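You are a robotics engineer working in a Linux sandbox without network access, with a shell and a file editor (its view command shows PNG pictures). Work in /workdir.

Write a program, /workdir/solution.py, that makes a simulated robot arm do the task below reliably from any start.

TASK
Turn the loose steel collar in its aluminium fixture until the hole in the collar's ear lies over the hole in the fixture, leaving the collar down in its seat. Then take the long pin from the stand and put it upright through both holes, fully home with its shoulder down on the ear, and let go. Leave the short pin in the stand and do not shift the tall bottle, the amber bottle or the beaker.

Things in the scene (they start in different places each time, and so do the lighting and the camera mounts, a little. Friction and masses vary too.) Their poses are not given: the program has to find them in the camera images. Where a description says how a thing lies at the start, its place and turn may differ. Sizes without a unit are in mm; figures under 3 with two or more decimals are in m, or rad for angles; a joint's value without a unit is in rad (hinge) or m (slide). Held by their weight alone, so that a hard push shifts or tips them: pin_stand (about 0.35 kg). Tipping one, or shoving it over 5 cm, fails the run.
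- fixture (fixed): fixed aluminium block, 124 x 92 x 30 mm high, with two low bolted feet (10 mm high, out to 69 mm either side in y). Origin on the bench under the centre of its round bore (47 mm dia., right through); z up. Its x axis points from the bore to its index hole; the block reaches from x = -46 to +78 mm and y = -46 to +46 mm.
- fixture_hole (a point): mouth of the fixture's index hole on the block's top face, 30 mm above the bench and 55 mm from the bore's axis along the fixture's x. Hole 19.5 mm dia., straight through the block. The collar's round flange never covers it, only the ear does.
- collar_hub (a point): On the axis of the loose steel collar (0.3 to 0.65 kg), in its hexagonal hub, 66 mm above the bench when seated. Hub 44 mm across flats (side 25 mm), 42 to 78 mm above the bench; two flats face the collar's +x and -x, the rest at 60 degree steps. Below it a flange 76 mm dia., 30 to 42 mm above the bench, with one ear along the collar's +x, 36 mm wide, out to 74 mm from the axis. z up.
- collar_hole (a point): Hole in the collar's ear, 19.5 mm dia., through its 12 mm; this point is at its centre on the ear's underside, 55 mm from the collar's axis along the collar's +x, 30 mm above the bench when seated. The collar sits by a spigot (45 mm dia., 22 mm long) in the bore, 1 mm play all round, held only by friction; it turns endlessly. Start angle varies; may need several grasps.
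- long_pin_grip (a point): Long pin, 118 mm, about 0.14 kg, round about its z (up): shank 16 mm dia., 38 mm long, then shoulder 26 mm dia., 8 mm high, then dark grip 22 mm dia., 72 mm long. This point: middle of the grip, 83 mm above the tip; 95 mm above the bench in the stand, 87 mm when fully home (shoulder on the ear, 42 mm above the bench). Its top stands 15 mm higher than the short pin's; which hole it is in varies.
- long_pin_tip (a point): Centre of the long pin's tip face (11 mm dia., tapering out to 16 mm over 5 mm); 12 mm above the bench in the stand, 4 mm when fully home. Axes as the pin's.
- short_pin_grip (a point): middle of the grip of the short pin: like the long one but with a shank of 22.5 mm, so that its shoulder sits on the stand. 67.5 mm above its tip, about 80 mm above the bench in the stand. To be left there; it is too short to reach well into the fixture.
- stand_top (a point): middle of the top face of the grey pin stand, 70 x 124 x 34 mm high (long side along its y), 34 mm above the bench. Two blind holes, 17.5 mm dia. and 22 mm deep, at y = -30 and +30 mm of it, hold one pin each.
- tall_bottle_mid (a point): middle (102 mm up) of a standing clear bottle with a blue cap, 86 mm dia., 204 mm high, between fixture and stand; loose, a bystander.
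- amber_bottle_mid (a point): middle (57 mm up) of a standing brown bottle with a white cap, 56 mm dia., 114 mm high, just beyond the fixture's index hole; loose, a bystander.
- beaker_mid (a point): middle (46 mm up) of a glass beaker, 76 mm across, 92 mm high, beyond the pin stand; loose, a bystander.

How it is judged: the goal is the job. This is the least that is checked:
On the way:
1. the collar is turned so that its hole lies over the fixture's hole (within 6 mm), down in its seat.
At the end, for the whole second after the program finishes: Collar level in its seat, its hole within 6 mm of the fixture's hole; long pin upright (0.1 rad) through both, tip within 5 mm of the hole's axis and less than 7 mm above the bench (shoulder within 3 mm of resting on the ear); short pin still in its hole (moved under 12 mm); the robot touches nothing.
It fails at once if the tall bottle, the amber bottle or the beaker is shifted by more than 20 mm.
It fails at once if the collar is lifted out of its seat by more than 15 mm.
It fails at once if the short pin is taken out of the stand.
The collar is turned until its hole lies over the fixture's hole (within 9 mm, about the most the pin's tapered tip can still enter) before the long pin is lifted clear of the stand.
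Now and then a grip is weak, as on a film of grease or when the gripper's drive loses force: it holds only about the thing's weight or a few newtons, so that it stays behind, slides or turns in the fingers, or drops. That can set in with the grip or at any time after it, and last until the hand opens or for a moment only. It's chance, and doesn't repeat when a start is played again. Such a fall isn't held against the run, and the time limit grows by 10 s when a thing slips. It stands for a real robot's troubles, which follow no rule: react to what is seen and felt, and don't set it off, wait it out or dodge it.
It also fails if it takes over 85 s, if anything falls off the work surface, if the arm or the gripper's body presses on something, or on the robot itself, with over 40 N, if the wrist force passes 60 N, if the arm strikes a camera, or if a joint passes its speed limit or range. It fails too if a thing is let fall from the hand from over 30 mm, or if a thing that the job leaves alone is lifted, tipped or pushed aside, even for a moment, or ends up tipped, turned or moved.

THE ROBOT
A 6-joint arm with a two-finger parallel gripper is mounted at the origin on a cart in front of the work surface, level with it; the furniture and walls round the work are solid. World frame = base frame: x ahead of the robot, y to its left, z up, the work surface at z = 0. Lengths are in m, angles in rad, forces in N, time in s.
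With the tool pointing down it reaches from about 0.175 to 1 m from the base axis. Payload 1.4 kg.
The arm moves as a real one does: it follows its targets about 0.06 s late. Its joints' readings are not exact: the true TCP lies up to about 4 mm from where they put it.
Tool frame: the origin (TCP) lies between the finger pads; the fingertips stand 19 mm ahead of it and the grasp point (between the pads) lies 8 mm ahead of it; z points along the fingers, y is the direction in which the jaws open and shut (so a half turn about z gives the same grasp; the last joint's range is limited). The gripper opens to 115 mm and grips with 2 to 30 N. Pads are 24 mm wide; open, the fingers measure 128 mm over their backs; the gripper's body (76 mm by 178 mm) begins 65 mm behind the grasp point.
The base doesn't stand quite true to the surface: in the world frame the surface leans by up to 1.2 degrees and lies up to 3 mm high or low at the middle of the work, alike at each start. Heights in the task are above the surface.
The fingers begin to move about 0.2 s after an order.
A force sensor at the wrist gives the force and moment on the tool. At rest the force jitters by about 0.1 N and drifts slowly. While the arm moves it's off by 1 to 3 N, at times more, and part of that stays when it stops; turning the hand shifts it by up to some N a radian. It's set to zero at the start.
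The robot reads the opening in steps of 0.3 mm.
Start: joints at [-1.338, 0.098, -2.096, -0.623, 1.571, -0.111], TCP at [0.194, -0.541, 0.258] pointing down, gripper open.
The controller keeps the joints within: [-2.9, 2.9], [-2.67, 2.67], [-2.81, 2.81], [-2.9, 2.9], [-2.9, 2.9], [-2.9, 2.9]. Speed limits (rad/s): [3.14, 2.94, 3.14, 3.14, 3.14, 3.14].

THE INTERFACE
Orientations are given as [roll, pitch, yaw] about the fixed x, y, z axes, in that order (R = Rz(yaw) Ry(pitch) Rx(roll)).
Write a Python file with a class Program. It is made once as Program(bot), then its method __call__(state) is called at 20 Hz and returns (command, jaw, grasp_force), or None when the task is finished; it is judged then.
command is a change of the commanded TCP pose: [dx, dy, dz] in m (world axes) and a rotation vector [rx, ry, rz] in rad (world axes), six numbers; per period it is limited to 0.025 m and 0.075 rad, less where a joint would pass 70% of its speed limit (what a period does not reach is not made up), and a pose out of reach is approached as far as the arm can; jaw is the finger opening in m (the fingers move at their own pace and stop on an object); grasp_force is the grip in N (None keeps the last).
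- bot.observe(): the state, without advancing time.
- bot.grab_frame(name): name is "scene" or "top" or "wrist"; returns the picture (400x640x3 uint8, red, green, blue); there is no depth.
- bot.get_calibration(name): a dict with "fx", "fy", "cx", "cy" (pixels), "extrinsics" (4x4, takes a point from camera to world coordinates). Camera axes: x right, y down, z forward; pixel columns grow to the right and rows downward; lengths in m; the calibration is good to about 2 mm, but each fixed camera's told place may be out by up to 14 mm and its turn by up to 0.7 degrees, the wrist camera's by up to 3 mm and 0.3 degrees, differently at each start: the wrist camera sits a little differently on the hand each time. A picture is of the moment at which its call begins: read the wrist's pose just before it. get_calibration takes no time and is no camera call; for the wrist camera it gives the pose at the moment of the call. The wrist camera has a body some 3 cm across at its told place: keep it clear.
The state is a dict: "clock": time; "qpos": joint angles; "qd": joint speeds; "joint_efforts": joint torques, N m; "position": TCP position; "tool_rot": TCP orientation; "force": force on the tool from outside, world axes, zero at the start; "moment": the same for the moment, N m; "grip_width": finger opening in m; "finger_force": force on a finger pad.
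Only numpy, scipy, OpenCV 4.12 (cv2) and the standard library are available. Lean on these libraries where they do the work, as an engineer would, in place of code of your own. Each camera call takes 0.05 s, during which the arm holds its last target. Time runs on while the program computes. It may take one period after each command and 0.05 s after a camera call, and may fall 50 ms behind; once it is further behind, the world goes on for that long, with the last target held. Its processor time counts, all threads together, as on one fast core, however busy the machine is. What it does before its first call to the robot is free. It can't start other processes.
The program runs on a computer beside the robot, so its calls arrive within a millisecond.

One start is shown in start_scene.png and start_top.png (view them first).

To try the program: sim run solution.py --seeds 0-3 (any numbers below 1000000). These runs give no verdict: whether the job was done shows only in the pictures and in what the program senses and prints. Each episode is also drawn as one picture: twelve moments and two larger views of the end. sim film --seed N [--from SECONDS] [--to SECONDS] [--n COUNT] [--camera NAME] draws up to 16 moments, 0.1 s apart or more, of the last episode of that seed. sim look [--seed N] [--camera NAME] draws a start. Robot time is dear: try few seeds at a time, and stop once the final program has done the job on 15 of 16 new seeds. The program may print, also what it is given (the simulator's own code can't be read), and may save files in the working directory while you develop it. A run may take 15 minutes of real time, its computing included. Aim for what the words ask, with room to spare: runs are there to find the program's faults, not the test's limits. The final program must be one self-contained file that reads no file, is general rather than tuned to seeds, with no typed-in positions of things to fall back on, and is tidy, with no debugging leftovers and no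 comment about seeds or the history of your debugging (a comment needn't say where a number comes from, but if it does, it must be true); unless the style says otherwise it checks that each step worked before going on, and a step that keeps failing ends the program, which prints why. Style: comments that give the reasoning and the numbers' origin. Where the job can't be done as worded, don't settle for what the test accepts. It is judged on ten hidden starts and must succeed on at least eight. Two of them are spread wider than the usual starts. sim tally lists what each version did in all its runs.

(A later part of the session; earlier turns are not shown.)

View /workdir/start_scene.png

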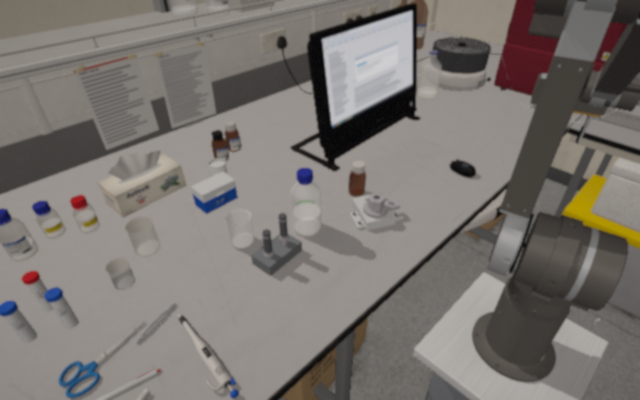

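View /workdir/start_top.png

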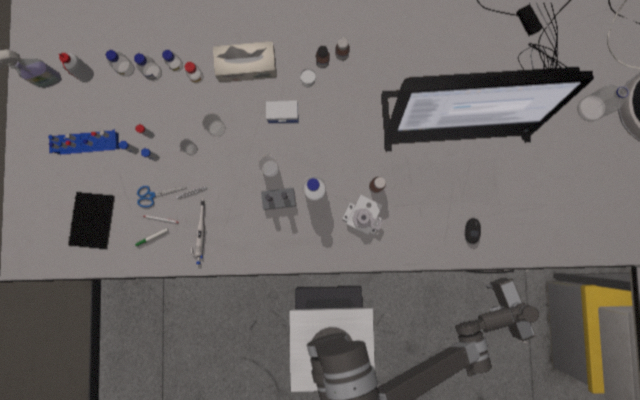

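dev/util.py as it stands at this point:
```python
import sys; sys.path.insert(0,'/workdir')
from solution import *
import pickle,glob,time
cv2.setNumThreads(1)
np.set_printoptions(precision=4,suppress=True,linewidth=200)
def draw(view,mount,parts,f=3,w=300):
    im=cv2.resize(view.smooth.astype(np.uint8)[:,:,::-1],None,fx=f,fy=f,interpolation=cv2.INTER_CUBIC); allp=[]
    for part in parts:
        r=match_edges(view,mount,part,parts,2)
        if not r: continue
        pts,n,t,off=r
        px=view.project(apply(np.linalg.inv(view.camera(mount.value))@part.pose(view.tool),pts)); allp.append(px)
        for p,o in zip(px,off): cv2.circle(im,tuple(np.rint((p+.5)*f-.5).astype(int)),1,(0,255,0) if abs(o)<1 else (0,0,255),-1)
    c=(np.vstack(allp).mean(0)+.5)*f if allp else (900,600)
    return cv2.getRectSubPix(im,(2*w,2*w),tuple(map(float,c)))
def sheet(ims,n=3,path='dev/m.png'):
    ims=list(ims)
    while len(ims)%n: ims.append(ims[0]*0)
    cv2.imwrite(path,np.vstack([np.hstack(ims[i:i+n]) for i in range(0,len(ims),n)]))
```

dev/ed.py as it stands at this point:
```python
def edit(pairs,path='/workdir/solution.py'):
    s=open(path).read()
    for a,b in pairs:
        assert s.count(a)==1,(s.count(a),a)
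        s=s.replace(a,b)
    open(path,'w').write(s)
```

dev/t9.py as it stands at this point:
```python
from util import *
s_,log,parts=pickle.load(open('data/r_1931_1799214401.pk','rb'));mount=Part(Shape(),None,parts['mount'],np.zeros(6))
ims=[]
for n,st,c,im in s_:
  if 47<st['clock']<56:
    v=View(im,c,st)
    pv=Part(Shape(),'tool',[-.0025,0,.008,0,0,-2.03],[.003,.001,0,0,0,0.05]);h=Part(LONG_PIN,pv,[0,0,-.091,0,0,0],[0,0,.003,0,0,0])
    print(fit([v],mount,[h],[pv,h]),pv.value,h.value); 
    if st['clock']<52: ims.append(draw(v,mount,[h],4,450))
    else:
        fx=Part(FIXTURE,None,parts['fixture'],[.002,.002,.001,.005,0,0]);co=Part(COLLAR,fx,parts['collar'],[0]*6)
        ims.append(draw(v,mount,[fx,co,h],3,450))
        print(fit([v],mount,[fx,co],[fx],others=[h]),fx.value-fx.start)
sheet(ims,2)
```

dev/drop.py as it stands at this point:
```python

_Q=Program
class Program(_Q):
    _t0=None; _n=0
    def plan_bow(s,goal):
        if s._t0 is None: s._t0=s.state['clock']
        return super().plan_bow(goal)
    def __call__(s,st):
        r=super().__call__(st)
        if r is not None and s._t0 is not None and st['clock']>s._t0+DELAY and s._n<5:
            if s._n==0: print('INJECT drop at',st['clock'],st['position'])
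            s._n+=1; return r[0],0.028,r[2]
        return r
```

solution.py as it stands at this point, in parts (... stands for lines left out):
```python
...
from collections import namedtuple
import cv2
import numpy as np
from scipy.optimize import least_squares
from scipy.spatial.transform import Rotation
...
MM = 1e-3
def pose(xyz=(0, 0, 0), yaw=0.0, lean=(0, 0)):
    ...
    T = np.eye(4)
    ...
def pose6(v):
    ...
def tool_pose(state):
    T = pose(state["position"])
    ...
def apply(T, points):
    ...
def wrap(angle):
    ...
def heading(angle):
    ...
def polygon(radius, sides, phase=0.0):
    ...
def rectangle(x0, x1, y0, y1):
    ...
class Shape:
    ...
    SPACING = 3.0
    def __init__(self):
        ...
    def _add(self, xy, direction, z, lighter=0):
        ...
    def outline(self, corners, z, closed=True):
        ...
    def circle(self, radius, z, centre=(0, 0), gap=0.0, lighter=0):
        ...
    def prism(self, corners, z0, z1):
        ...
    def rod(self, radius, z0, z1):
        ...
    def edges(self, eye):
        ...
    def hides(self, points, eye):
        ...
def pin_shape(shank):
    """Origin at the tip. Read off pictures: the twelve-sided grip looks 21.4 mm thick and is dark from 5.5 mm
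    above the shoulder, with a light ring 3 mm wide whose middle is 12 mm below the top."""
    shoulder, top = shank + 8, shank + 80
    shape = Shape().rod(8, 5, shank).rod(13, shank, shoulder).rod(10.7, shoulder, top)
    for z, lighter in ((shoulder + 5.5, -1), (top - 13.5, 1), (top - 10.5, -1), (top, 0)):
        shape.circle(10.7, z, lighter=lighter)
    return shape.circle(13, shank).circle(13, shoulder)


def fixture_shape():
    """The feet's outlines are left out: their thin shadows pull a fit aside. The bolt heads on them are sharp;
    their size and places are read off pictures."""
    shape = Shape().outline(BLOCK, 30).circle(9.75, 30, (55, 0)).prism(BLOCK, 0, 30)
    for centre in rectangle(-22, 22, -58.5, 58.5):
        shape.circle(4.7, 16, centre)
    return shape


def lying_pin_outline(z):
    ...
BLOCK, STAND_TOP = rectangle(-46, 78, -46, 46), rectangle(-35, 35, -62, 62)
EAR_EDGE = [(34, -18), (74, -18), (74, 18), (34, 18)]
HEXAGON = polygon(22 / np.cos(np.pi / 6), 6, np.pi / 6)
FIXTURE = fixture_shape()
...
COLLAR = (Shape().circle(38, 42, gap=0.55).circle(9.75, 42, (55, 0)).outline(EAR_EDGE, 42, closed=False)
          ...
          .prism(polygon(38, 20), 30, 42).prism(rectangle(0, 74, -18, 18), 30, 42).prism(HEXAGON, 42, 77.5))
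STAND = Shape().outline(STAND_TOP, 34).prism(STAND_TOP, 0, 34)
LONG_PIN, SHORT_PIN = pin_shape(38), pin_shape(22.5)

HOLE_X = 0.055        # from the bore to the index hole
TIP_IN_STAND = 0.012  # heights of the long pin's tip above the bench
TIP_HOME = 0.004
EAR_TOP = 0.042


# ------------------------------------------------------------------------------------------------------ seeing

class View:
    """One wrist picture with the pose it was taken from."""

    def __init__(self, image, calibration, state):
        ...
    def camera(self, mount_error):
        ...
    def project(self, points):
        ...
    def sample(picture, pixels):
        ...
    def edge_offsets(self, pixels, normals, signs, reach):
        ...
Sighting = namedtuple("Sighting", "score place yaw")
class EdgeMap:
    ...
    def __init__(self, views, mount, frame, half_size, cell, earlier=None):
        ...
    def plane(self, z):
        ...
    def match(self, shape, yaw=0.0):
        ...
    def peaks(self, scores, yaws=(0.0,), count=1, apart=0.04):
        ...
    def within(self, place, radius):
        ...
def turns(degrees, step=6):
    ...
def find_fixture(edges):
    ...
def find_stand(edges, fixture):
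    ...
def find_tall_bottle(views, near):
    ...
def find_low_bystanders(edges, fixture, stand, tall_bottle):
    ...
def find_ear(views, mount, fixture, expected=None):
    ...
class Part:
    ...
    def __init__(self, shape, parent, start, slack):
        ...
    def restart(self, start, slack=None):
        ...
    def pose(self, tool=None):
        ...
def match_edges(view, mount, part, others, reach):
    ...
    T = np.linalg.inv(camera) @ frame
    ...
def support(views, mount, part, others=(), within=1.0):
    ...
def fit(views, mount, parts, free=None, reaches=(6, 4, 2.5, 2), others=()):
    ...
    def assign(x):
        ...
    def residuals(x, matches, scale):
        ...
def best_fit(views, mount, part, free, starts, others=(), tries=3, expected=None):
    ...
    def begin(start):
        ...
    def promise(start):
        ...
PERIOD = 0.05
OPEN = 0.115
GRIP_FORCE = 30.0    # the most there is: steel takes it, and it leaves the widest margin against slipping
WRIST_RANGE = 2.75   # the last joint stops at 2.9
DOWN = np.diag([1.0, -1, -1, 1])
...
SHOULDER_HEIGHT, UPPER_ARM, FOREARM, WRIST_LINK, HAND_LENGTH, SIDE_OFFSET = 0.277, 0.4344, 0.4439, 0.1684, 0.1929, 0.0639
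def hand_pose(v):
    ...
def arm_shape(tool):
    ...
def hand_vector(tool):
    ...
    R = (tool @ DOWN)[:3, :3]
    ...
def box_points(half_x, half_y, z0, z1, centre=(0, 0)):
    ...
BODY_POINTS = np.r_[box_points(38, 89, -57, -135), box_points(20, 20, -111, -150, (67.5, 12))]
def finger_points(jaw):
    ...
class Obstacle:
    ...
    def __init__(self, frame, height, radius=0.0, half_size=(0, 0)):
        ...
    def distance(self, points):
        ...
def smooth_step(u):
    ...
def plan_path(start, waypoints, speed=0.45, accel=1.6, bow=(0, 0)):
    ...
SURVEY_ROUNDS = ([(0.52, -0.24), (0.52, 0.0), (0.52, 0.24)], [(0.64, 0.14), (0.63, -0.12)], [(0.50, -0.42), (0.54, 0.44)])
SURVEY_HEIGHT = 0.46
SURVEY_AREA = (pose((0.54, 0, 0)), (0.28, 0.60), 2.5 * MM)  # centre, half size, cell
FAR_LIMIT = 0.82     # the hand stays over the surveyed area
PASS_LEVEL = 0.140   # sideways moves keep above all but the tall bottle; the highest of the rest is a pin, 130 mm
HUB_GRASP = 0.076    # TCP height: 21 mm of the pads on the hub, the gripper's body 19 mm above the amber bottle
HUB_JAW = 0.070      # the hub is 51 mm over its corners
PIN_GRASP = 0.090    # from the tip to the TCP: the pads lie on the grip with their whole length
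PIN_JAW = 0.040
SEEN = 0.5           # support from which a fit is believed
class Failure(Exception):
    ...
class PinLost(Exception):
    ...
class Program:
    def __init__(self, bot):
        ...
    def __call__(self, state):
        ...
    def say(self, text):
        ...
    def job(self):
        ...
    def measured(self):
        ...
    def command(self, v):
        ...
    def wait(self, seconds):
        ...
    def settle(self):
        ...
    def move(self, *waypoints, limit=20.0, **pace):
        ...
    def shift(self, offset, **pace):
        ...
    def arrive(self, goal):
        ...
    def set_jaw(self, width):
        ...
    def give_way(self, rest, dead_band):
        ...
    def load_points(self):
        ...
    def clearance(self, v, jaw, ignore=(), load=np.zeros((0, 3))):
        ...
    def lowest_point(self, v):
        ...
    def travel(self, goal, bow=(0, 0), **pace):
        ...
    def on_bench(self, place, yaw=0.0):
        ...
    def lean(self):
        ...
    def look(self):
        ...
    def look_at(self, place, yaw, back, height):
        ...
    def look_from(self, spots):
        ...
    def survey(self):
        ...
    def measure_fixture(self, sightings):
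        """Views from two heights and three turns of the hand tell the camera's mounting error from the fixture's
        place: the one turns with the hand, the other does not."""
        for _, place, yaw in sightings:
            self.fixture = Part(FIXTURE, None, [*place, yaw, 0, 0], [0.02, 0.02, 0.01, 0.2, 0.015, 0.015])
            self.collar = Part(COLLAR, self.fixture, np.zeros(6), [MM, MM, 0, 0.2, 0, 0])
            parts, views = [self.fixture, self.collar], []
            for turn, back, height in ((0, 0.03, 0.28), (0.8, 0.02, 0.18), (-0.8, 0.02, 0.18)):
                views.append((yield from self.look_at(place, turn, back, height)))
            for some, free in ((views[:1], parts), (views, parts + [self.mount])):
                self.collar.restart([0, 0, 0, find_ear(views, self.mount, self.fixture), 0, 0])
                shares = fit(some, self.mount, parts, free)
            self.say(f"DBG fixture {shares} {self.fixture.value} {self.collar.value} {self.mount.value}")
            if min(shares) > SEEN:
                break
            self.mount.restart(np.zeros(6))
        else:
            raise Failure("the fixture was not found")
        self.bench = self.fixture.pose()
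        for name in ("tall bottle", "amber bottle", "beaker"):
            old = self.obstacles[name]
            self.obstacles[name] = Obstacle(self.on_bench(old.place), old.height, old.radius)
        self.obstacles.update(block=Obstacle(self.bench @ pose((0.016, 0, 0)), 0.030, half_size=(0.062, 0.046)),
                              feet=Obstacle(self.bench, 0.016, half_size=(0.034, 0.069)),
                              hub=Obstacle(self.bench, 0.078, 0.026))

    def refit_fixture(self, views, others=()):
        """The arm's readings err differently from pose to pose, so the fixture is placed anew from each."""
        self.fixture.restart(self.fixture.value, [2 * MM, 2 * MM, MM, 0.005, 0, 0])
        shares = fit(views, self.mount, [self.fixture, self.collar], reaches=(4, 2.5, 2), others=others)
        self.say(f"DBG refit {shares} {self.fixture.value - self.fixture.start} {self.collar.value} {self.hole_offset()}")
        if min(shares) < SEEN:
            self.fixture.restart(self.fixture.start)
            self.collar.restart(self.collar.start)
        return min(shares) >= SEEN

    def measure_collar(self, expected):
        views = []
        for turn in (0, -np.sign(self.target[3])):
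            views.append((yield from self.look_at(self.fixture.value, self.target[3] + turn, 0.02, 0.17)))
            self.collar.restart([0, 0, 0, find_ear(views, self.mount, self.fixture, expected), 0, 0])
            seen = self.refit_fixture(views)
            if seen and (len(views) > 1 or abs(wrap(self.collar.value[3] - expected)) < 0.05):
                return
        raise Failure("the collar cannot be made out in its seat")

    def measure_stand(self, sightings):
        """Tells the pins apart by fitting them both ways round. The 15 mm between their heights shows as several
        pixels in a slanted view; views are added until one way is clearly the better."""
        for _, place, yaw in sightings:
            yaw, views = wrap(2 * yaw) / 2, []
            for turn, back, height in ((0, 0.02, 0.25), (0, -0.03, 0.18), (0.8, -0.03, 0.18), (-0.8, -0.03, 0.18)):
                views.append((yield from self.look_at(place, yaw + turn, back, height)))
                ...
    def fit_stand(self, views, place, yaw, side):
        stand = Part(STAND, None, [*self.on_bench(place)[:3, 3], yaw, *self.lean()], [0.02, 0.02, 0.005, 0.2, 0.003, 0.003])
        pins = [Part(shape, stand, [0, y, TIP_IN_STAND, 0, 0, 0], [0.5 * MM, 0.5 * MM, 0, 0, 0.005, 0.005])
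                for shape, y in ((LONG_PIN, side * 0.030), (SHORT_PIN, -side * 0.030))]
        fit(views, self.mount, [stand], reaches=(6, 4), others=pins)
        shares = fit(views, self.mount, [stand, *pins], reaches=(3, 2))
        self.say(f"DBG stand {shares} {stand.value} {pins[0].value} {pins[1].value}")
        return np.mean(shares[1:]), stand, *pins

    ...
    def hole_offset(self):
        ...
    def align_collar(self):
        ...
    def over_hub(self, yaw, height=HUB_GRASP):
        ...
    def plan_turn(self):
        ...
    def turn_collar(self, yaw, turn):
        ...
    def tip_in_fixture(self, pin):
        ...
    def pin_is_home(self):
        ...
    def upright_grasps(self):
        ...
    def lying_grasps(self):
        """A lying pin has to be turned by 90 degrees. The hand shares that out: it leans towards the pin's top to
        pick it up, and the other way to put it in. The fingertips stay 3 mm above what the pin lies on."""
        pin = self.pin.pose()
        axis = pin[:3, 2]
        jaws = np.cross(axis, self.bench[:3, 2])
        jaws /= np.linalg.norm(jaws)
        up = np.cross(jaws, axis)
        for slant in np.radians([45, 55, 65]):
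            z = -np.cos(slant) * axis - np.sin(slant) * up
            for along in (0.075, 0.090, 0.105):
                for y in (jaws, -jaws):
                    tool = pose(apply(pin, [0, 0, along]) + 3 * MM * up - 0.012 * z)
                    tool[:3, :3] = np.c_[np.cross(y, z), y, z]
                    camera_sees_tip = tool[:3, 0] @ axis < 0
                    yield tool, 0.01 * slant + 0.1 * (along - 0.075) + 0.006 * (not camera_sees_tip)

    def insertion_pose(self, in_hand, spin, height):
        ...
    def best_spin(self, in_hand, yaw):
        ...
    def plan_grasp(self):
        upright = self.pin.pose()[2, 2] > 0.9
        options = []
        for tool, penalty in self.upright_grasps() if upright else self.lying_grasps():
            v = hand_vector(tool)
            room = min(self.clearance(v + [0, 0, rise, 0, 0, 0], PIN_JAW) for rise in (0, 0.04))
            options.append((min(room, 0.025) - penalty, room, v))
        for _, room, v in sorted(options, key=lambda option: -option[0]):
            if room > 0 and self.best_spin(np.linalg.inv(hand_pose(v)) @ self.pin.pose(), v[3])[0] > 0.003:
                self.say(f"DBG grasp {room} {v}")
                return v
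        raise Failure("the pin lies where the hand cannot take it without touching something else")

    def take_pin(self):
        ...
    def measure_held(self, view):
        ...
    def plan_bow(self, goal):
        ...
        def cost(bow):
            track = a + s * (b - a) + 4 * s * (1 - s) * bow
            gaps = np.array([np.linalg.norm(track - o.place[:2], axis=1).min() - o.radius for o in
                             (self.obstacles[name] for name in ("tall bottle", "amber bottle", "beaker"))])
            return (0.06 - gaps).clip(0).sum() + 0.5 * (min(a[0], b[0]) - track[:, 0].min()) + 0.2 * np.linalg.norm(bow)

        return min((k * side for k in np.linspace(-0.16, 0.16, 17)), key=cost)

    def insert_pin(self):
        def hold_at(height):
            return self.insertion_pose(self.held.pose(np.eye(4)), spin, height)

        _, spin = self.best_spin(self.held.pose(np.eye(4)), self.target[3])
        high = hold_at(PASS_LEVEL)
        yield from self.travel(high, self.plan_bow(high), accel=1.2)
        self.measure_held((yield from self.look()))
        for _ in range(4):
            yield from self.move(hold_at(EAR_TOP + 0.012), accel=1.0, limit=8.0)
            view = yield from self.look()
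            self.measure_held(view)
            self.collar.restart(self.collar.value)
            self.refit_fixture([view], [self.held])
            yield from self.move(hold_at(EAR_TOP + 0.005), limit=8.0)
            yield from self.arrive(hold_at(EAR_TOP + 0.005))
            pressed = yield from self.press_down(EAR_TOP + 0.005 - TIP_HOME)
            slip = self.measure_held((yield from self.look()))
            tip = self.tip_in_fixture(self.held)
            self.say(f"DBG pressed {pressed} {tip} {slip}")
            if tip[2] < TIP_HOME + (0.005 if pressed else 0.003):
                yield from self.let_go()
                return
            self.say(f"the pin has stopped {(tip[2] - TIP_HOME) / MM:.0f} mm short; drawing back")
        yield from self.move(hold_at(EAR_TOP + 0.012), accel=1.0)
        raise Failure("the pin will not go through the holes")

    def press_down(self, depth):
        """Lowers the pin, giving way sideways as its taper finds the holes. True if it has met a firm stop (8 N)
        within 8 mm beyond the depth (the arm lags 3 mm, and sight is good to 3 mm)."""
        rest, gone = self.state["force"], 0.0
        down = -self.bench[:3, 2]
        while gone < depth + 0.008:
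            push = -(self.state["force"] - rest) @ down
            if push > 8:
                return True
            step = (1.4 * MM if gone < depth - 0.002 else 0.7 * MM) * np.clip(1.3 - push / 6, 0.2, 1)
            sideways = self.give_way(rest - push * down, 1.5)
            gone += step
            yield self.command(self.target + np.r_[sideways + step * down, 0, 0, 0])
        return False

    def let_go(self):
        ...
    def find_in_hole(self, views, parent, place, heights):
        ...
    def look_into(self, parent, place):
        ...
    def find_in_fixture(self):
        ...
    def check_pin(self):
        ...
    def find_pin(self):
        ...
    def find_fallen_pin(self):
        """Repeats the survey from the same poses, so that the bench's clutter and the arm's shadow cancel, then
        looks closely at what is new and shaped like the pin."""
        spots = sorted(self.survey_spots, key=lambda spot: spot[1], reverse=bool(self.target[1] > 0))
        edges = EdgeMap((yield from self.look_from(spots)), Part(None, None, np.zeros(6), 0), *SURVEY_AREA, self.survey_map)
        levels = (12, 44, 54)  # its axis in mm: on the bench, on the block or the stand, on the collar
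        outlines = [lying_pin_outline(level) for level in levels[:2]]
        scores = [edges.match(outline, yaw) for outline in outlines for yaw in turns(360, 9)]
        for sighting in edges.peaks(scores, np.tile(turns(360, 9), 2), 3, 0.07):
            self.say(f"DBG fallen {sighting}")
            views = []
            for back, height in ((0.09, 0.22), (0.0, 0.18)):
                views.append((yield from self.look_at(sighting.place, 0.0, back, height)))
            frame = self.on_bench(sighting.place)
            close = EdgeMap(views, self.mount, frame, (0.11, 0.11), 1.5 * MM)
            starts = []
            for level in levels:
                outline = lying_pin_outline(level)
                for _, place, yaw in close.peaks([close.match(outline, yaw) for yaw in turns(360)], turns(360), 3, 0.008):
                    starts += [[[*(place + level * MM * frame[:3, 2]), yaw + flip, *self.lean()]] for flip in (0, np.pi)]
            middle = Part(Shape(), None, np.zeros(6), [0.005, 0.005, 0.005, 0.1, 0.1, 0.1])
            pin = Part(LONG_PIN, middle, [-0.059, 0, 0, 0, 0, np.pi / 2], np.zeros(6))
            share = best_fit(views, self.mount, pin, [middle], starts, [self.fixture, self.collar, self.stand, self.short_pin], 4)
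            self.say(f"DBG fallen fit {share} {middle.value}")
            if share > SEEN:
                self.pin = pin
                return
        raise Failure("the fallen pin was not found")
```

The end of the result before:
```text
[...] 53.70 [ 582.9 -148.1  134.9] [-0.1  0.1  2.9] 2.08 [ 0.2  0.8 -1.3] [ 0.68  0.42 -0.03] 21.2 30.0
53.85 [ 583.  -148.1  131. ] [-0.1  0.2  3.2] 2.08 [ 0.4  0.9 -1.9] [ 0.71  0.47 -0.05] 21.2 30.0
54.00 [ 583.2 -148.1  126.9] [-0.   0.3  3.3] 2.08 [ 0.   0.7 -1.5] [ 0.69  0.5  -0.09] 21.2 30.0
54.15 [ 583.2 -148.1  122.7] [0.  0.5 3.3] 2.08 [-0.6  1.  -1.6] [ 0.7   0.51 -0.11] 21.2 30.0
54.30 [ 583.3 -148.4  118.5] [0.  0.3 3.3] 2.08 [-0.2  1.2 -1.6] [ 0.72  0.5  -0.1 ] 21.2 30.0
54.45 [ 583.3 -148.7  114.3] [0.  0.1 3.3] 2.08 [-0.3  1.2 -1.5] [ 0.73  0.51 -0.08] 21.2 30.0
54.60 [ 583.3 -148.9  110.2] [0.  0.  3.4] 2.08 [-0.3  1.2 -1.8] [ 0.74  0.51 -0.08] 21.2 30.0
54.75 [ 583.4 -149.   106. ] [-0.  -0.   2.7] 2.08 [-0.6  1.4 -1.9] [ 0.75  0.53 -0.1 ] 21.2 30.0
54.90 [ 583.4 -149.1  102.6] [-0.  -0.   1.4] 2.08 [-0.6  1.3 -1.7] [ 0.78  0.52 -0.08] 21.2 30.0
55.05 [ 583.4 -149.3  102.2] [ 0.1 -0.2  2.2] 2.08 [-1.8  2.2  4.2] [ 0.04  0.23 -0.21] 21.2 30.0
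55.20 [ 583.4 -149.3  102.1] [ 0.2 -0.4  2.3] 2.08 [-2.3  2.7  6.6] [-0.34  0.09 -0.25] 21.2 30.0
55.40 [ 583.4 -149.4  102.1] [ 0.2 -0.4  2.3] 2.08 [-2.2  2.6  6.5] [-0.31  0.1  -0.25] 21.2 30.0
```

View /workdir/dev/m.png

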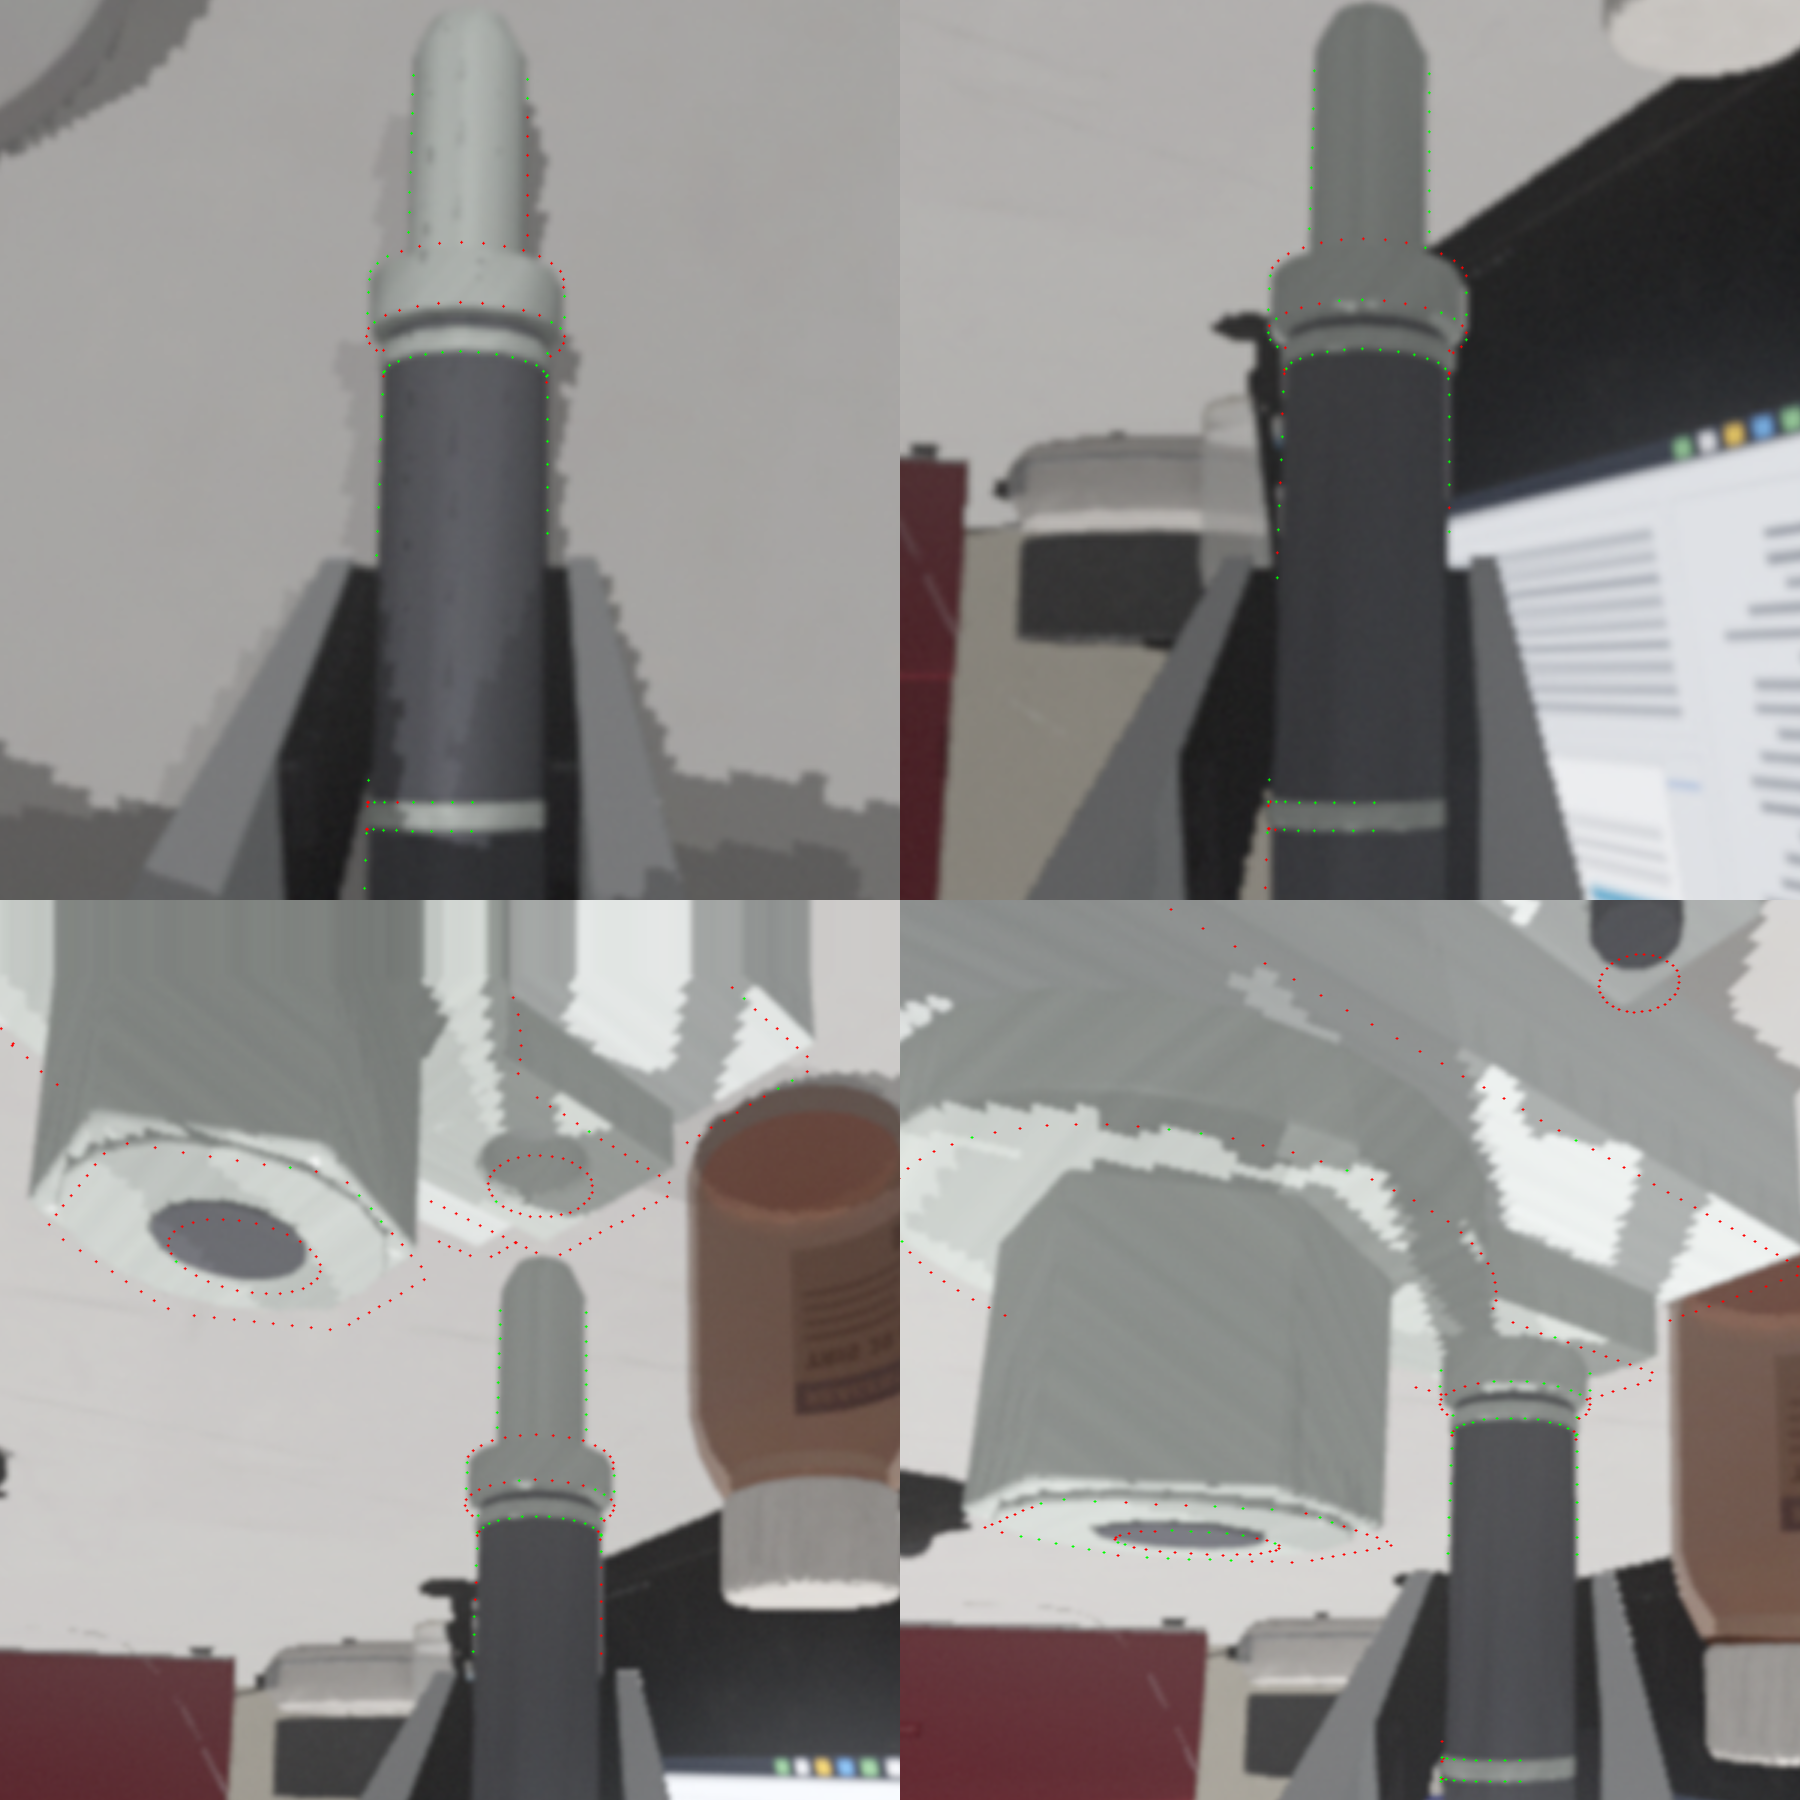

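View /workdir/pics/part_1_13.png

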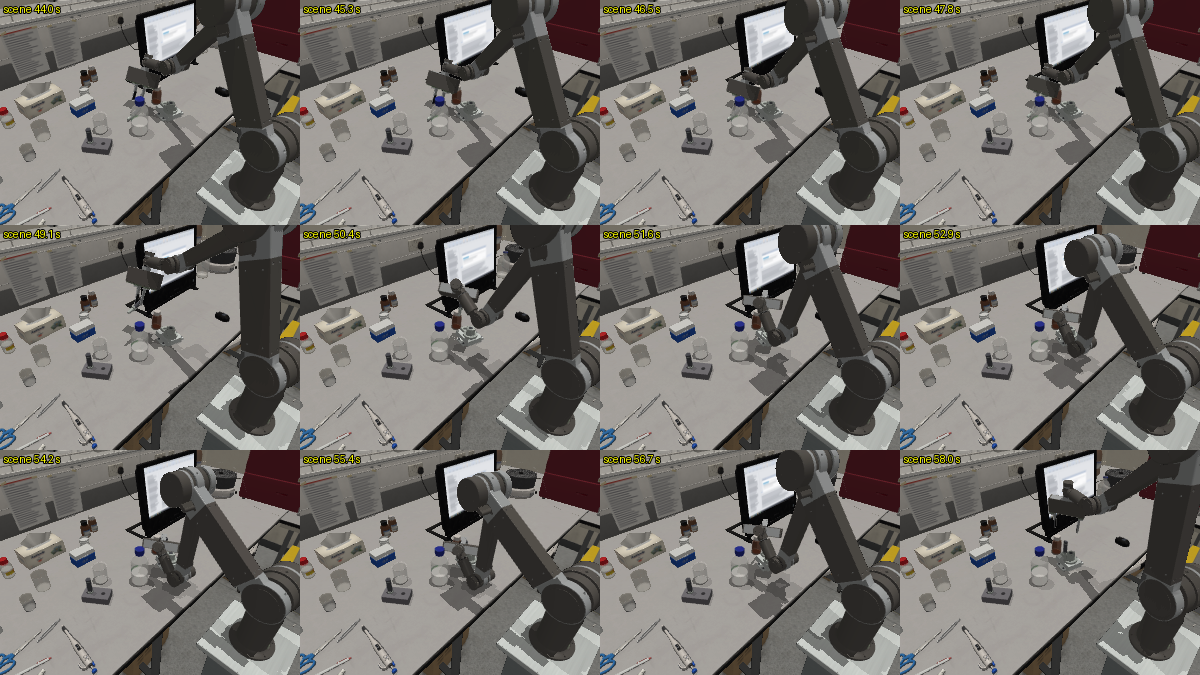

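```bash
cd /workdir; cat > dev/t10.py <<'E'
from util import *
s_,log,parts=pickle.load(open('data/r_1931_1799214401.pk','rb'));mount=Part(Shape(),None,parts['mount'],np.zeros(6))
V=[View(im,c,st) for n,st,c,im in s_ if 38<st['clock']<41]
mid=Part(Shape(),None,[0.6726,0.0036,0.0157,4.9227,0.0422,0.003],[.005]*3+[.1]*3);pin=Part(LONG_PIN,mid,[-.059,0,0,0,0,np.pi/2],np.zeros(6))
print(fit(V,mount,[pin],[mid]),mid.value, pin.pose()[:3,2])
def prof(v,part):
    T=part.pose(v.tool); C=v.camera(mount.value); eye=apply(np.linalg.inv(T),C[:3,3]); a0=np.arctan2(eye[1],eye[0])
    z,a=np.meshgrid(np.arange(125,-5,-.125)*MM,np.linspace(-.018,.018,288),indexing='ij')
    d=np.sqrt((.0107**2-a**2).clip(0))
    P=np.stack([d*np.cos(a0)-a*np.sin(a0),d*np.sin(a0)+a*np.cos(a0),z],-1).reshape(-1,3)
    im=v.sample(v.smooth,v.project(apply(np.linalg.inv(C)@T,P)).reshape(*z.shape,2)).astype(np.uint8)
    for h in [0,5,38,46,51.5,104.5,107.5,118]: y=int((125-h)*8); cv2.line(im,(100,y),(145,y),(0,255,0)); cv2.putText(im,f'{h}',(0,y+4),0,.45,(0,255,0))
    return im
cols=[prof(v,pin) for v in V]
v=[View(im,c,st) for n,st,c,im in s_ if 47<st['clock']<52][1]
for sw in (-2.0,-2.05,-2.1):
    pv=Part(Shape(),'tool',[-.0025,0,.008,0,0,sw],[.003,.001,0,0,0,0.0]);h=Part(LONG_PIN,pv,[0,0,-.091,0,0,0],[0,0,.003,0,0,0])
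    print(fit([v],mount,[h],[pv,h]),pv.value,h.value); cols.append(prof(v,h))
sheet(cols,5)
for n,st,c,im in s_:
  if 52<st['clock']<56:
    v=View(im,c,st)
    for re in ((12,8,5,3,2),(16,12,8,5,3,2)):
        fx=Part(FIXTURE,None,parts['fixture'],[.003,.003,.003,0,0,0]);co=Part(COLLAR,fx,parts['collar'],[0]*6)
        print(fit([v],mount,[fx,co],[fx],re,others=[h]),fx.value-fx.start)
E
python3 dev/t10.py
```

View /workdir/dev/m.png

```text
[np.float64(0.7727272727272727)] [0.6725 0.0037 0.016  4.9223 0.0544 0.0055] [ 0.2082 -0.9766 -0.0544]
[np.float64(0.29133858267716534)] [-0.003   0.0009  0.008   0.      0.     -2.    ] [ 0.     0.    -0.092  0.     0.     0.   ]
[np.float64(0.5503875968992248)] [-0.0077  0.0008  0.008   0.      0.     -2.05  ] [ 0.      0.     -0.0972  0.      0.      0.    ]
[np.float64(0.5793650793650794)] [-0.005   0.0007  0.008   0.      0.     -2.1   ] [ 0.      0.     -0.0946  0.      0.      0.    ]
[np.float64(0.9642857142857143), np.float64(0.46357615894039733)] [-0.0024  0.0024 -0.002   0.      0.      0.    ]
[np.float64(0.9642857142857143), np.float64(0.45695364238410596)] [-0.0025  0.0026 -0.0019  0.      0.      0.    ]
[np.float64(0.5742574257425742), np.float64(0.36054421768707484)] [-0.0019  0.0042 -0.0006  0.      0.      0.    ]
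[np.float64(0.5643564356435643), np.float64(0.35374149659863946)] [-0.0019  0.0042 -0.0006  0.      0.      0.    ]
```

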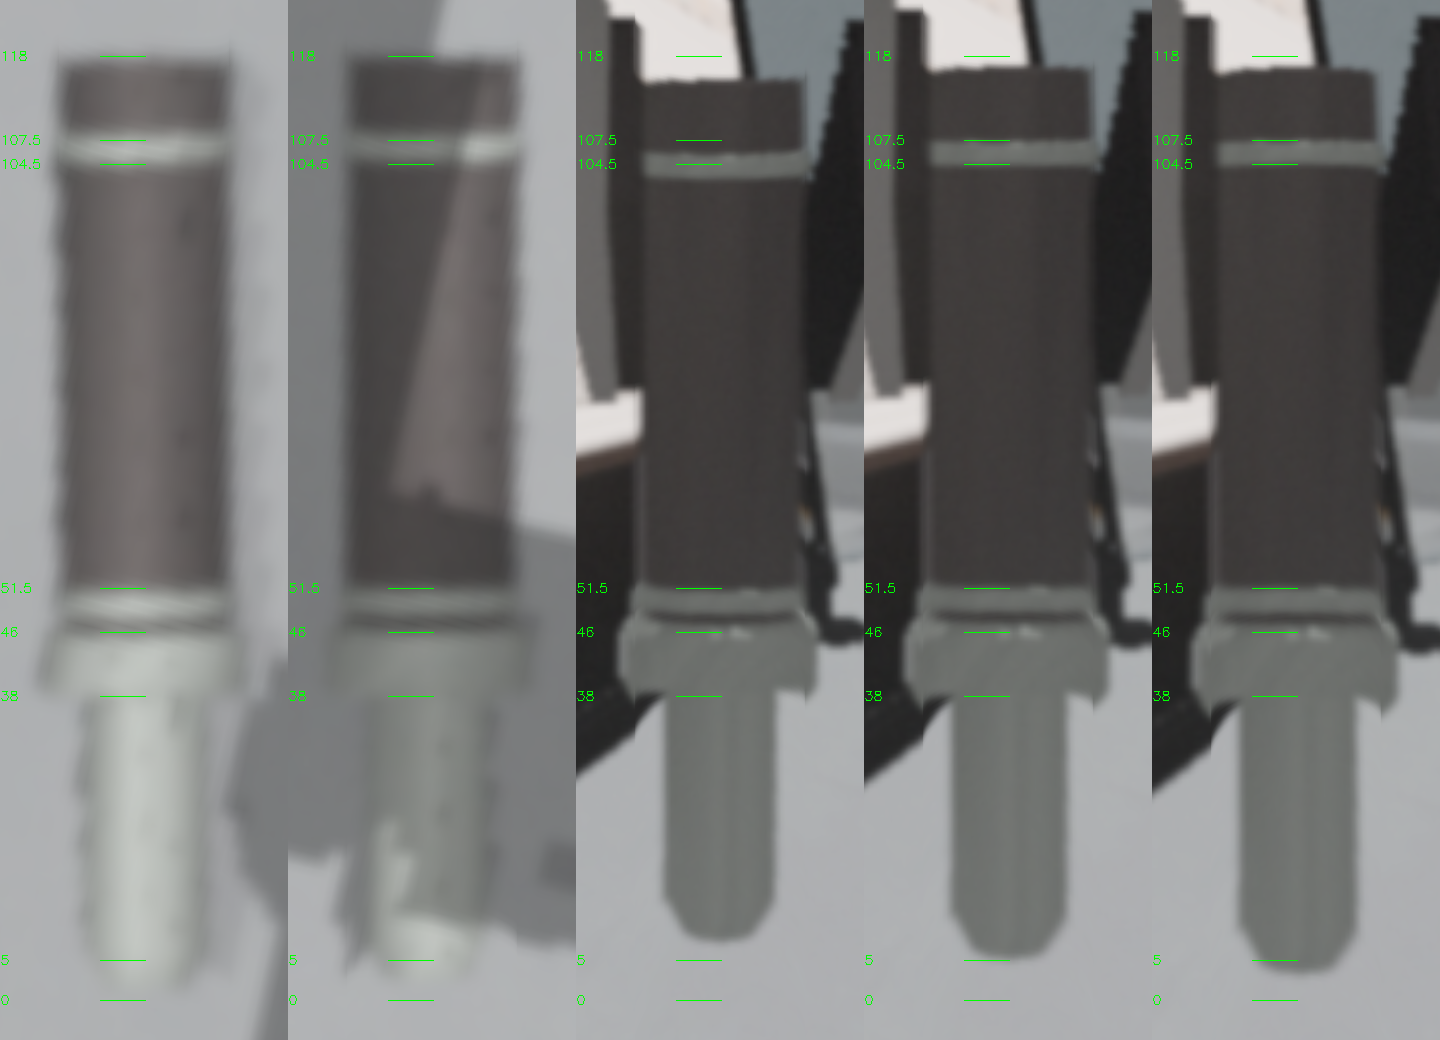

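```bash
cd /workdir/dev; python3 - <<'E'
from ed import edit
s=open('/workdir/solution.py').read()
def between(a,b): return s[s.index(a):s.index(b,s.index(a))]
edit([
(between('    """Origin at the tip. Read off','def fixture_shape'),'''    """Origin at the tip. Read off pictures: the twelve-sided grip looks 21.4 mm thick and has two light rings,
    3 mm wide, 4 mm above the shoulder and 12 mm below the top; the shoulder's rims are slightly rounded."""
    shoulder, top = shank + 8, shank + 80
    shape = Shape().rod(8, 5, shank).rod(13, shank + 0.5, shoulder - 0.5).rod(10.7, shoulder, top)
    for z, lighter in ((shoulder + 5.5, -1), (top - 13.5, 1), (top - 10.5, -1), (top, 0)):
        shape.circle(10.7, z, lighter=lighter)
    return shape.circle(12.7, shank + 0.3).circle(12.7, shoulder - 0.3).circle(5.5, 0).prism(polygon(6, 12), 0, 5)


'''),
(between('    def refit_fixture','    def measure_collar'),'''    def refit_fixture(self, views, others=()):
        """The arm's readings err differently from pose to pose, so the fixture is placed anew along with the
        collar. Returns whether both were seen."""
        self.fixture.restart(self.fixture.value, [2 * MM, 2 * MM, MM, 0.005, 0, 0])
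        shares = fit(views, self.mount, [self.fixture, self.collar], reaches=(4, 2.5, 2), others=others)
        self.say(f"DBG refit {np.round(shares, 2)} {self.fixture.value - self.fixture.start} {self.hole_offset()}")
        if min(shares) < SEEN:
            self.fixture.restart(self.fixture.start)
            self.collar.restart(self.collar.start)
        return min(shares) >= SEEN

    def sight_holes(self, view, tilted):
        """Places the fixture in the picture that also shows the held pin, so that the errors of arm and camera
        cancel. With a tilted hand they reach several mm, which is 10 pixels from so near."""
        self.fixture.restart(self.fixture.value, [3 * MM, 3 * MM, 3 * MM if tilted else MM, 0, 0, 0])
        shares = fit([view], self.mount, [self.fixture, self.collar], [self.fixture],
                     (14, 9, 5, 3, 2) if tilted else (5, 3, 2), [self.held])
        self.say(f"DBG sight {np.round(shares, 2)} {self.fixture.value - self.fixture.start}")
        if np.mean(shares) < 0.8 * SEEN:
            self.fixture.restart(self.fixture.start)

'''),
(between('    def insert_pin','    def press_down'),'''    def insert_pin(self):
        """The taper finds the holes from 4 mm off. If the pin stops short, it is tried 3 mm to each side, first
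        along the camera's line of sight, where one picture says least."""
        def hold_at(height, nudge=(0, 0)):
            return self.insertion_pose(self.held.pose(np.eye(4)), spin, height) + np.r_[nudge, np.zeros(4)]

        _, spin = self.best_spin(self.held.pose(np.eye(4)), self.target[3])
        high, start = hold_at(PASS_LEVEL), EAR_TOP + 0.005
        yield from self.travel(high, self.plan_bow(high), accel=1.2)
        self.measure_held((yield from self.look()))
        placed = self.fixture.value.copy()
        for nudge in (np.zeros(2), *3 * MM * heading(self.target[3] + np.radians([0, 180, 90, 270])).T):
            yield from self.move(hold_at(EAR_TOP + 0.012), accel=1.0, limit=8.0)
            view = yield from self.look()
            self.measure_held(view)
            self.sight_holes(view, np.linalg.norm(self.target[4:]) > 0.3)
            yield from self.move(hold_at(start, nudge), limit=8.0)
            yield from self.arrive(hold_at(start, nudge))
            stopped = yield from self.press_down(start - TIP_HOME)
            slip = self.measure_held((yield from self.look()))
            tip = self.tip_in_fixture(self.held)
            self.say(f"DBG pressed {stopped} {tip} {slip:.4f}")
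            self.fixture.restart(placed)
            # A pin that is through the ear and into the block is better let go than drawn back in a weak grip.
            if tip[2] < (0.025 if slip > 3 * MM or not stopped else TIP_HOME + 0.007):
                yield from self.let_go()
                return
            self.say(f"the pin has stopped {(tip[2] - TIP_HOME) / MM:.0f} mm short; drawing back")
        yield from self.move(hold_at(EAR_TOP + 0.012), accel=1.0)
        raise Failure("the pin will not go through the holes")

'''),
("yield tool, 0.01 * slant +","yield tool, 0.025 * slant +"),
("options.append((min(room, 0.025) - penalty, room, v))","options.append((min(room, 0.025 if upright else 0.015) - penalty, room, v))"),
(s[s.index('        levels = (12, 44, 54)'):],'''        yaws = turns(360, 9)
        scores = [edges.match(outline, yaw) for outline in map(lying_pin_outline, LYING_LEVELS[:2]) for yaw in yaws]
        for sighting in edges.peaks(scores, np.tile(yaws, 2), 3, 0.07):
            self.say(f"DBG fallen {sighting}")
            views = []
            for back, height in ((0.09, 0.22), (0.0, 0.18)):
                views.append((yield from self.look_at(sighting.place, 0.0, back, height)))
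            if self.fit_fallen_pin(views, self.on_bench(sighting.place)):
                return
        raise Failure("the fallen pin was not found")

    def fit_fallen_pin(self, views, frame):
        """Tries the pin flat on the bench, where its height and slope are known, and then on or against a part."""
        close = EdgeMap(views, self.mount, frame, (0.11, 0.11), 1.5 * MM)
        flat = np.pi / 2 + 2 / 72  # it rests on its shoulder and on its top's rim, 2 mm thinner and 72 mm away
        options = []
        for levels, pitches, doubt in ((LYING_LEVELS[:1], [0], 1), ((28, *LYING_LEVELS[1:]), (-0.4, -0.2, 0, 0.2, 0.4), 10)):
            middle = Part(Shape(), None, np.zeros(6), [0.005, 0.005, doubt * MM, 0.1, 0, 0])
            slope = Part(Shape(), middle, np.zeros(6), [0, 0, 0, 0, 0, doubt * 0.01])
            pin, starts = Part(LONG_PIN, slope, [0, 0, -0.059, 0, 0, 0], np.zeros(6)), []
            for level in levels:
                outline = lying_pin_outline(level)
                for _, place, yaw in close.peaks([close.match(outline, a) for a in turns(360)], turns(360), 3, 0.008):
                    starts += [([*(place + level * MM * frame[:3, 2]), yaw + flip, *self.lean()], [0] * 5 + [flat + pitch])
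                               for flip in (0, np.pi) for pitch in pitches]
            others = [self.fixture, self.collar, self.stand, self.short_pin]
            options.append((best_fit(views, self.mount, pin, [middle, slope], starts, others, 4), pin))
            self.say(f"DBG fallen fit {options[-1][0]:.2f} {middle.value} {slope.value[5] - flat:.3f}")
            if options[-1][0] > 0.7:
                break
        share, self.pin = max(options, key=lambda option: option[0])
        return share > SEEN
'''),
("EAR_TOP = 0.042\n","EAR_TOP = 0.042\nLYING_LEVELS = (12, 44, 54)  # mm: a lying pin's axis on the bench, on the block or the stand, on the collar\n"),
('''self.say(f"DBG fixture {shares} {self.fixture.value} {self.collar.value} {self.mount.value}")''','''self.say(f"DBG fixture {np.round(shares, 2)} {self.fixture.value} {self.collar.value[3]:.2f} {self.mount.value}")'''),
('''self.say(f"DBG stand {shares} {stand.value} {pins[0].value} {pins[1].value}")''','''self.say(f"DBG stand {np.round(shares, 2)}")'''),
])
E
cat > drop.py <<'E'

_Q=Program
class Program(_Q):
    _a=None; _n=0
    def plan_bow(s,goal):
        if s._a is None: s._a=s.target[:3].copy(); s._b=goal[:3].copy(); s._t=s.state['clock']
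        return super().plan_bow(goal)
    def __call__(s,st):
        r=super().__call__(st)
        if r is not None and s._a is not None and s._n<5:
            d=(s._b-s._a)[:2]; u=(s.target[:2]-s._a[:2])@d/(d@d)
            if s._n or (u>FRAC if FRAC>0 else st['clock']>s._t-FRAC):
                if s._n==0: print('INJECT drop at',st['clock'],st['position'])
                s._n+=1; return r[0],0.028,r[2]
        return r
E
cat > inj.sh <<'E'
cd /workdir; (cat solution.py; echo "FRAC=$2"; cat dev/drop.py dev/hook.py) > dev/trial_$1.py; sim run dev/trial_$1.py --seeds $1 > dev/out_$1.txt; sed -n '1,2p;/INJECT/,$p' dev/out_$1.txt | cut -c1-200
E
cd ..; bash dev/inj.sh 30 -0.1; bash dev/inj.sh 31 0.01; bash dev/inj.sh 32 0.7; bash dev/inj.sh 33 0.995
```

```text
seed 30: ran (44.98 s, 2.08 s of it while the program computed)
  peaks (forces smoothed over 0.04 s; joint_speed as a share of its limit): {'wrist_N': 11.77, 'joint_speed': 0.47}
    INJECT drop at 26.025 [ 0.6369 -0.1154  0.1331]
     26.6 s  the fingers have closed on nothing
     30.2 s  DBG in hole 0.8143322475570033 [-0.     -0.0291  0.012   0.      0.0817  0.0069]
     30.2 s  DBG grasp 0.02431317548090607 [ 0.6357 -0.1229  0.1029 -0.2501  0.0674 -0.0247]
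     33.3 s  DBG held 0.66 [-0.0002 -0.      3.1393] -0.0828
     33.8 s  DBG held 0.69 [-0.0003 -0.      3.138 ] -0.0829
     36.5 s  DBG held 0.70 [-0.     -0.      3.1397] -0.0818
     37.5 s  DBG held 0.71 [-0.0002 -0.      3.1394] -0.0826
     37.5 s  DBG sight [0.73 0.69] [ 0.0006 -0.0003  0.0001  0.      0.      0.    ]
     39.9 s  DBG held 0.77 [-0.0005  0.      3.1314] -0.0831
     39.9 s  DBG pressed True [0.0012 0.0003 0.0009] 0.0011
     43.2 s  DBG refit [0.73 0.81] [ 0.0008 -0.     -0.     -0.0005  0.      0.    ] [0.0004 0.0005 0.    ]
     43.2 s  DBG in hole 0.7638888888888888 [ 0.0551 -0.0002  0.0011  0.     -0.005   0.015 ]
     43.2 s  done: the pin is home and the hand is clear
    data/r_3131_1799214652.pk
seed 30 drawn, picture: /workdir/pics/film_16_30.png
1 run
seed 31: ran (65.73 s, 3.73 s of it while the program computed)
  peaks (forces smoothed over 0.04 s; joint_speed as a share of its limit): {'wrist_N': 7.32, 'joint_speed': 0.75}
    INJECT drop at 30.2 [0.6039 0.2699 0.2368]
     30.8 s  the fingers have closed on nothing
     35.8 s  DBG fallen Sighting(score=0.6397759914398193, place=array([0.435, 0.1  , 0.   ]), yaw=4.084070449666731)
     40.1 s  DBG fallen fit 0.71 [ 0.4314  0.108   0.0102  4.161  -0.025  -0.011 ] -0.005
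     40.1 s  DBG grasp 0.024407982348983073 [ 0.4104  0.0745  0.0213  1.029   0.6664 -0.4302]
     46.6 s  DBG held 0.68 [-0.0041  0.0002 -2.3441] -0.0916
     47.1 s  DBG held 0.73 [-0.004   0.0003 -2.3481] -0.0916
     55.2 s  DBG held 0.55 [-0.0038  0.0003 -2.3412] -0.0914
     56.2 s  DBG held 0.57 [-0.0036  0.0002 -2.3443] -0.0912
     56.2 s  DBG sight [0.68 0.49] [-0.0015  0.0001 -0.0011  0.      0.      0.    ]
     59.5 s  DBG held 0.31 [-0.0045  0.0001 -2.335 ] -0.0920
     59.5 s  DBG held 0.31 [-0.0045  0.0001 -2.335 ] -0.0920
     59.5 s  DBG pressed True [ 0.0043 -0.0001  0.004 ] 0.0000
     63.9 s  DBG refit [0.75 0.73] [ 0.0001 -0.0002 -0.     -0.001   0.      0.    ] [0.0002 0.0007 0.    ]
     63.9 s  DBG in hole 0.7668918918918919 [0.0559 0.0001 0.002  0.     0.0023 0.0082]
     63.9 s  done: the pin is home and the hand is clear
    data/r_6610_1799214716.pk
seed 31 drawn, picture: /workdir/pics/film_17_31.png
1 run
seed 32: ran (52.74 s, 4.34 s of it while the program computed)
  peaks (forces smoothed over 0.04 s; joint_speed as a share of its limit): {'wrist_N': 5.96, 'joint_speed': 0.48}
    INJECT drop at 29.8083 [0.549  0.1037 0.2339]
     30.4 s  the fingers have closed on nothing
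     34.0 s  DBG refit [0.76 0.88] [ 0.0003  0.0003  0.0003 -0.0011  0.      0.    ] [-0.0004  0.001   0.    ]
     34.0 s  DBG in hole 0.1527777777777778 [ 0.0553 -0.      0.0025  0.      0.0106 -0.0108]
     39.1 s  DBG fallen Sighting(score=0.5297224521636963, place=array([0.695, 0.035, 0.   ]), yaw=0.3141592653589793)
     43.5 s  DBG fallen fit 0.69 [ 0.6931  0.036   0.0143  0.244  -0.0244 -0.01  ] 0.005
     43.5 s  DBG fallen fit 0.69 [ 0.6931  0.036   0.0143  0.2453 -0.0244 -0.01  ] 0.020
     46.4 s  DBG refit [0.7  0.76] [-0.0005  0.     -0.0002  0.0003  0.      0.    ] [0.     0.0016 0.    ]
     46.4 s  DBG plan -0.016796580754391055 (0.2069780081094307, 0.3272857548320124, -0.016796580754391055, 0.059705548145409834)
     49.4 s  DBG turned 0.043722 29.99990075826645 [-1.2803  0.457   2.2881] [0. 0. 0. 0. 0. 0.]
     51.3 s  DBG refit [0.69 0.82] [-0.     -0.0003 -0.0002  0.0009  0.      0.    ] [ 0.0004 -0.0004  0.    ]
     51.3 s  the holes are 0.6 mm apart after 1 grasp(s)
     51.3 s  giving up: the pin lies where the hand cannot take it without touching something else
    data/r_6374_1799214810.pk
seed 32 drawn, picture: /workdir/pics/film_18_32.png
1 run
seed 33: ran (36.73 s, 2.08 s of it while the program computed)
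  peaks (forces smoothed over 0.04 s; joint_speed as a share of its limit): {'wrist_N': 2.68, 'joint_speed': 0.46}
    INJECT drop at 30.575 [ 0.6354 -0.1148  0.2341]
     30.9 s  DBG held 0.17 [0.0002 0.     3.1418] -0.1276
     30.9 s  DBG held 0.18 [-0.0002  0.      3.0078] -0.1167
     31.2 s  the fingers have closed on nothing
     34.8 s  DBG refit [0.75 0.91] [ 0.0005 -0.0003  0.0002  0.0014  0.      0.    ] [0.0005 0.0003 0.    ]
     34.8 s  DBG in hole 0.7671232876712328 [ 0.0545  0.0002  0.0022  0.     -0.0018  0.0077]
     34.8 s  done: the pin is home and the hand is clear
    data/r_2766_1799214887.pk
seed 33 drawn, picture: /workdir/pics/film_19_33.png
1 run
```

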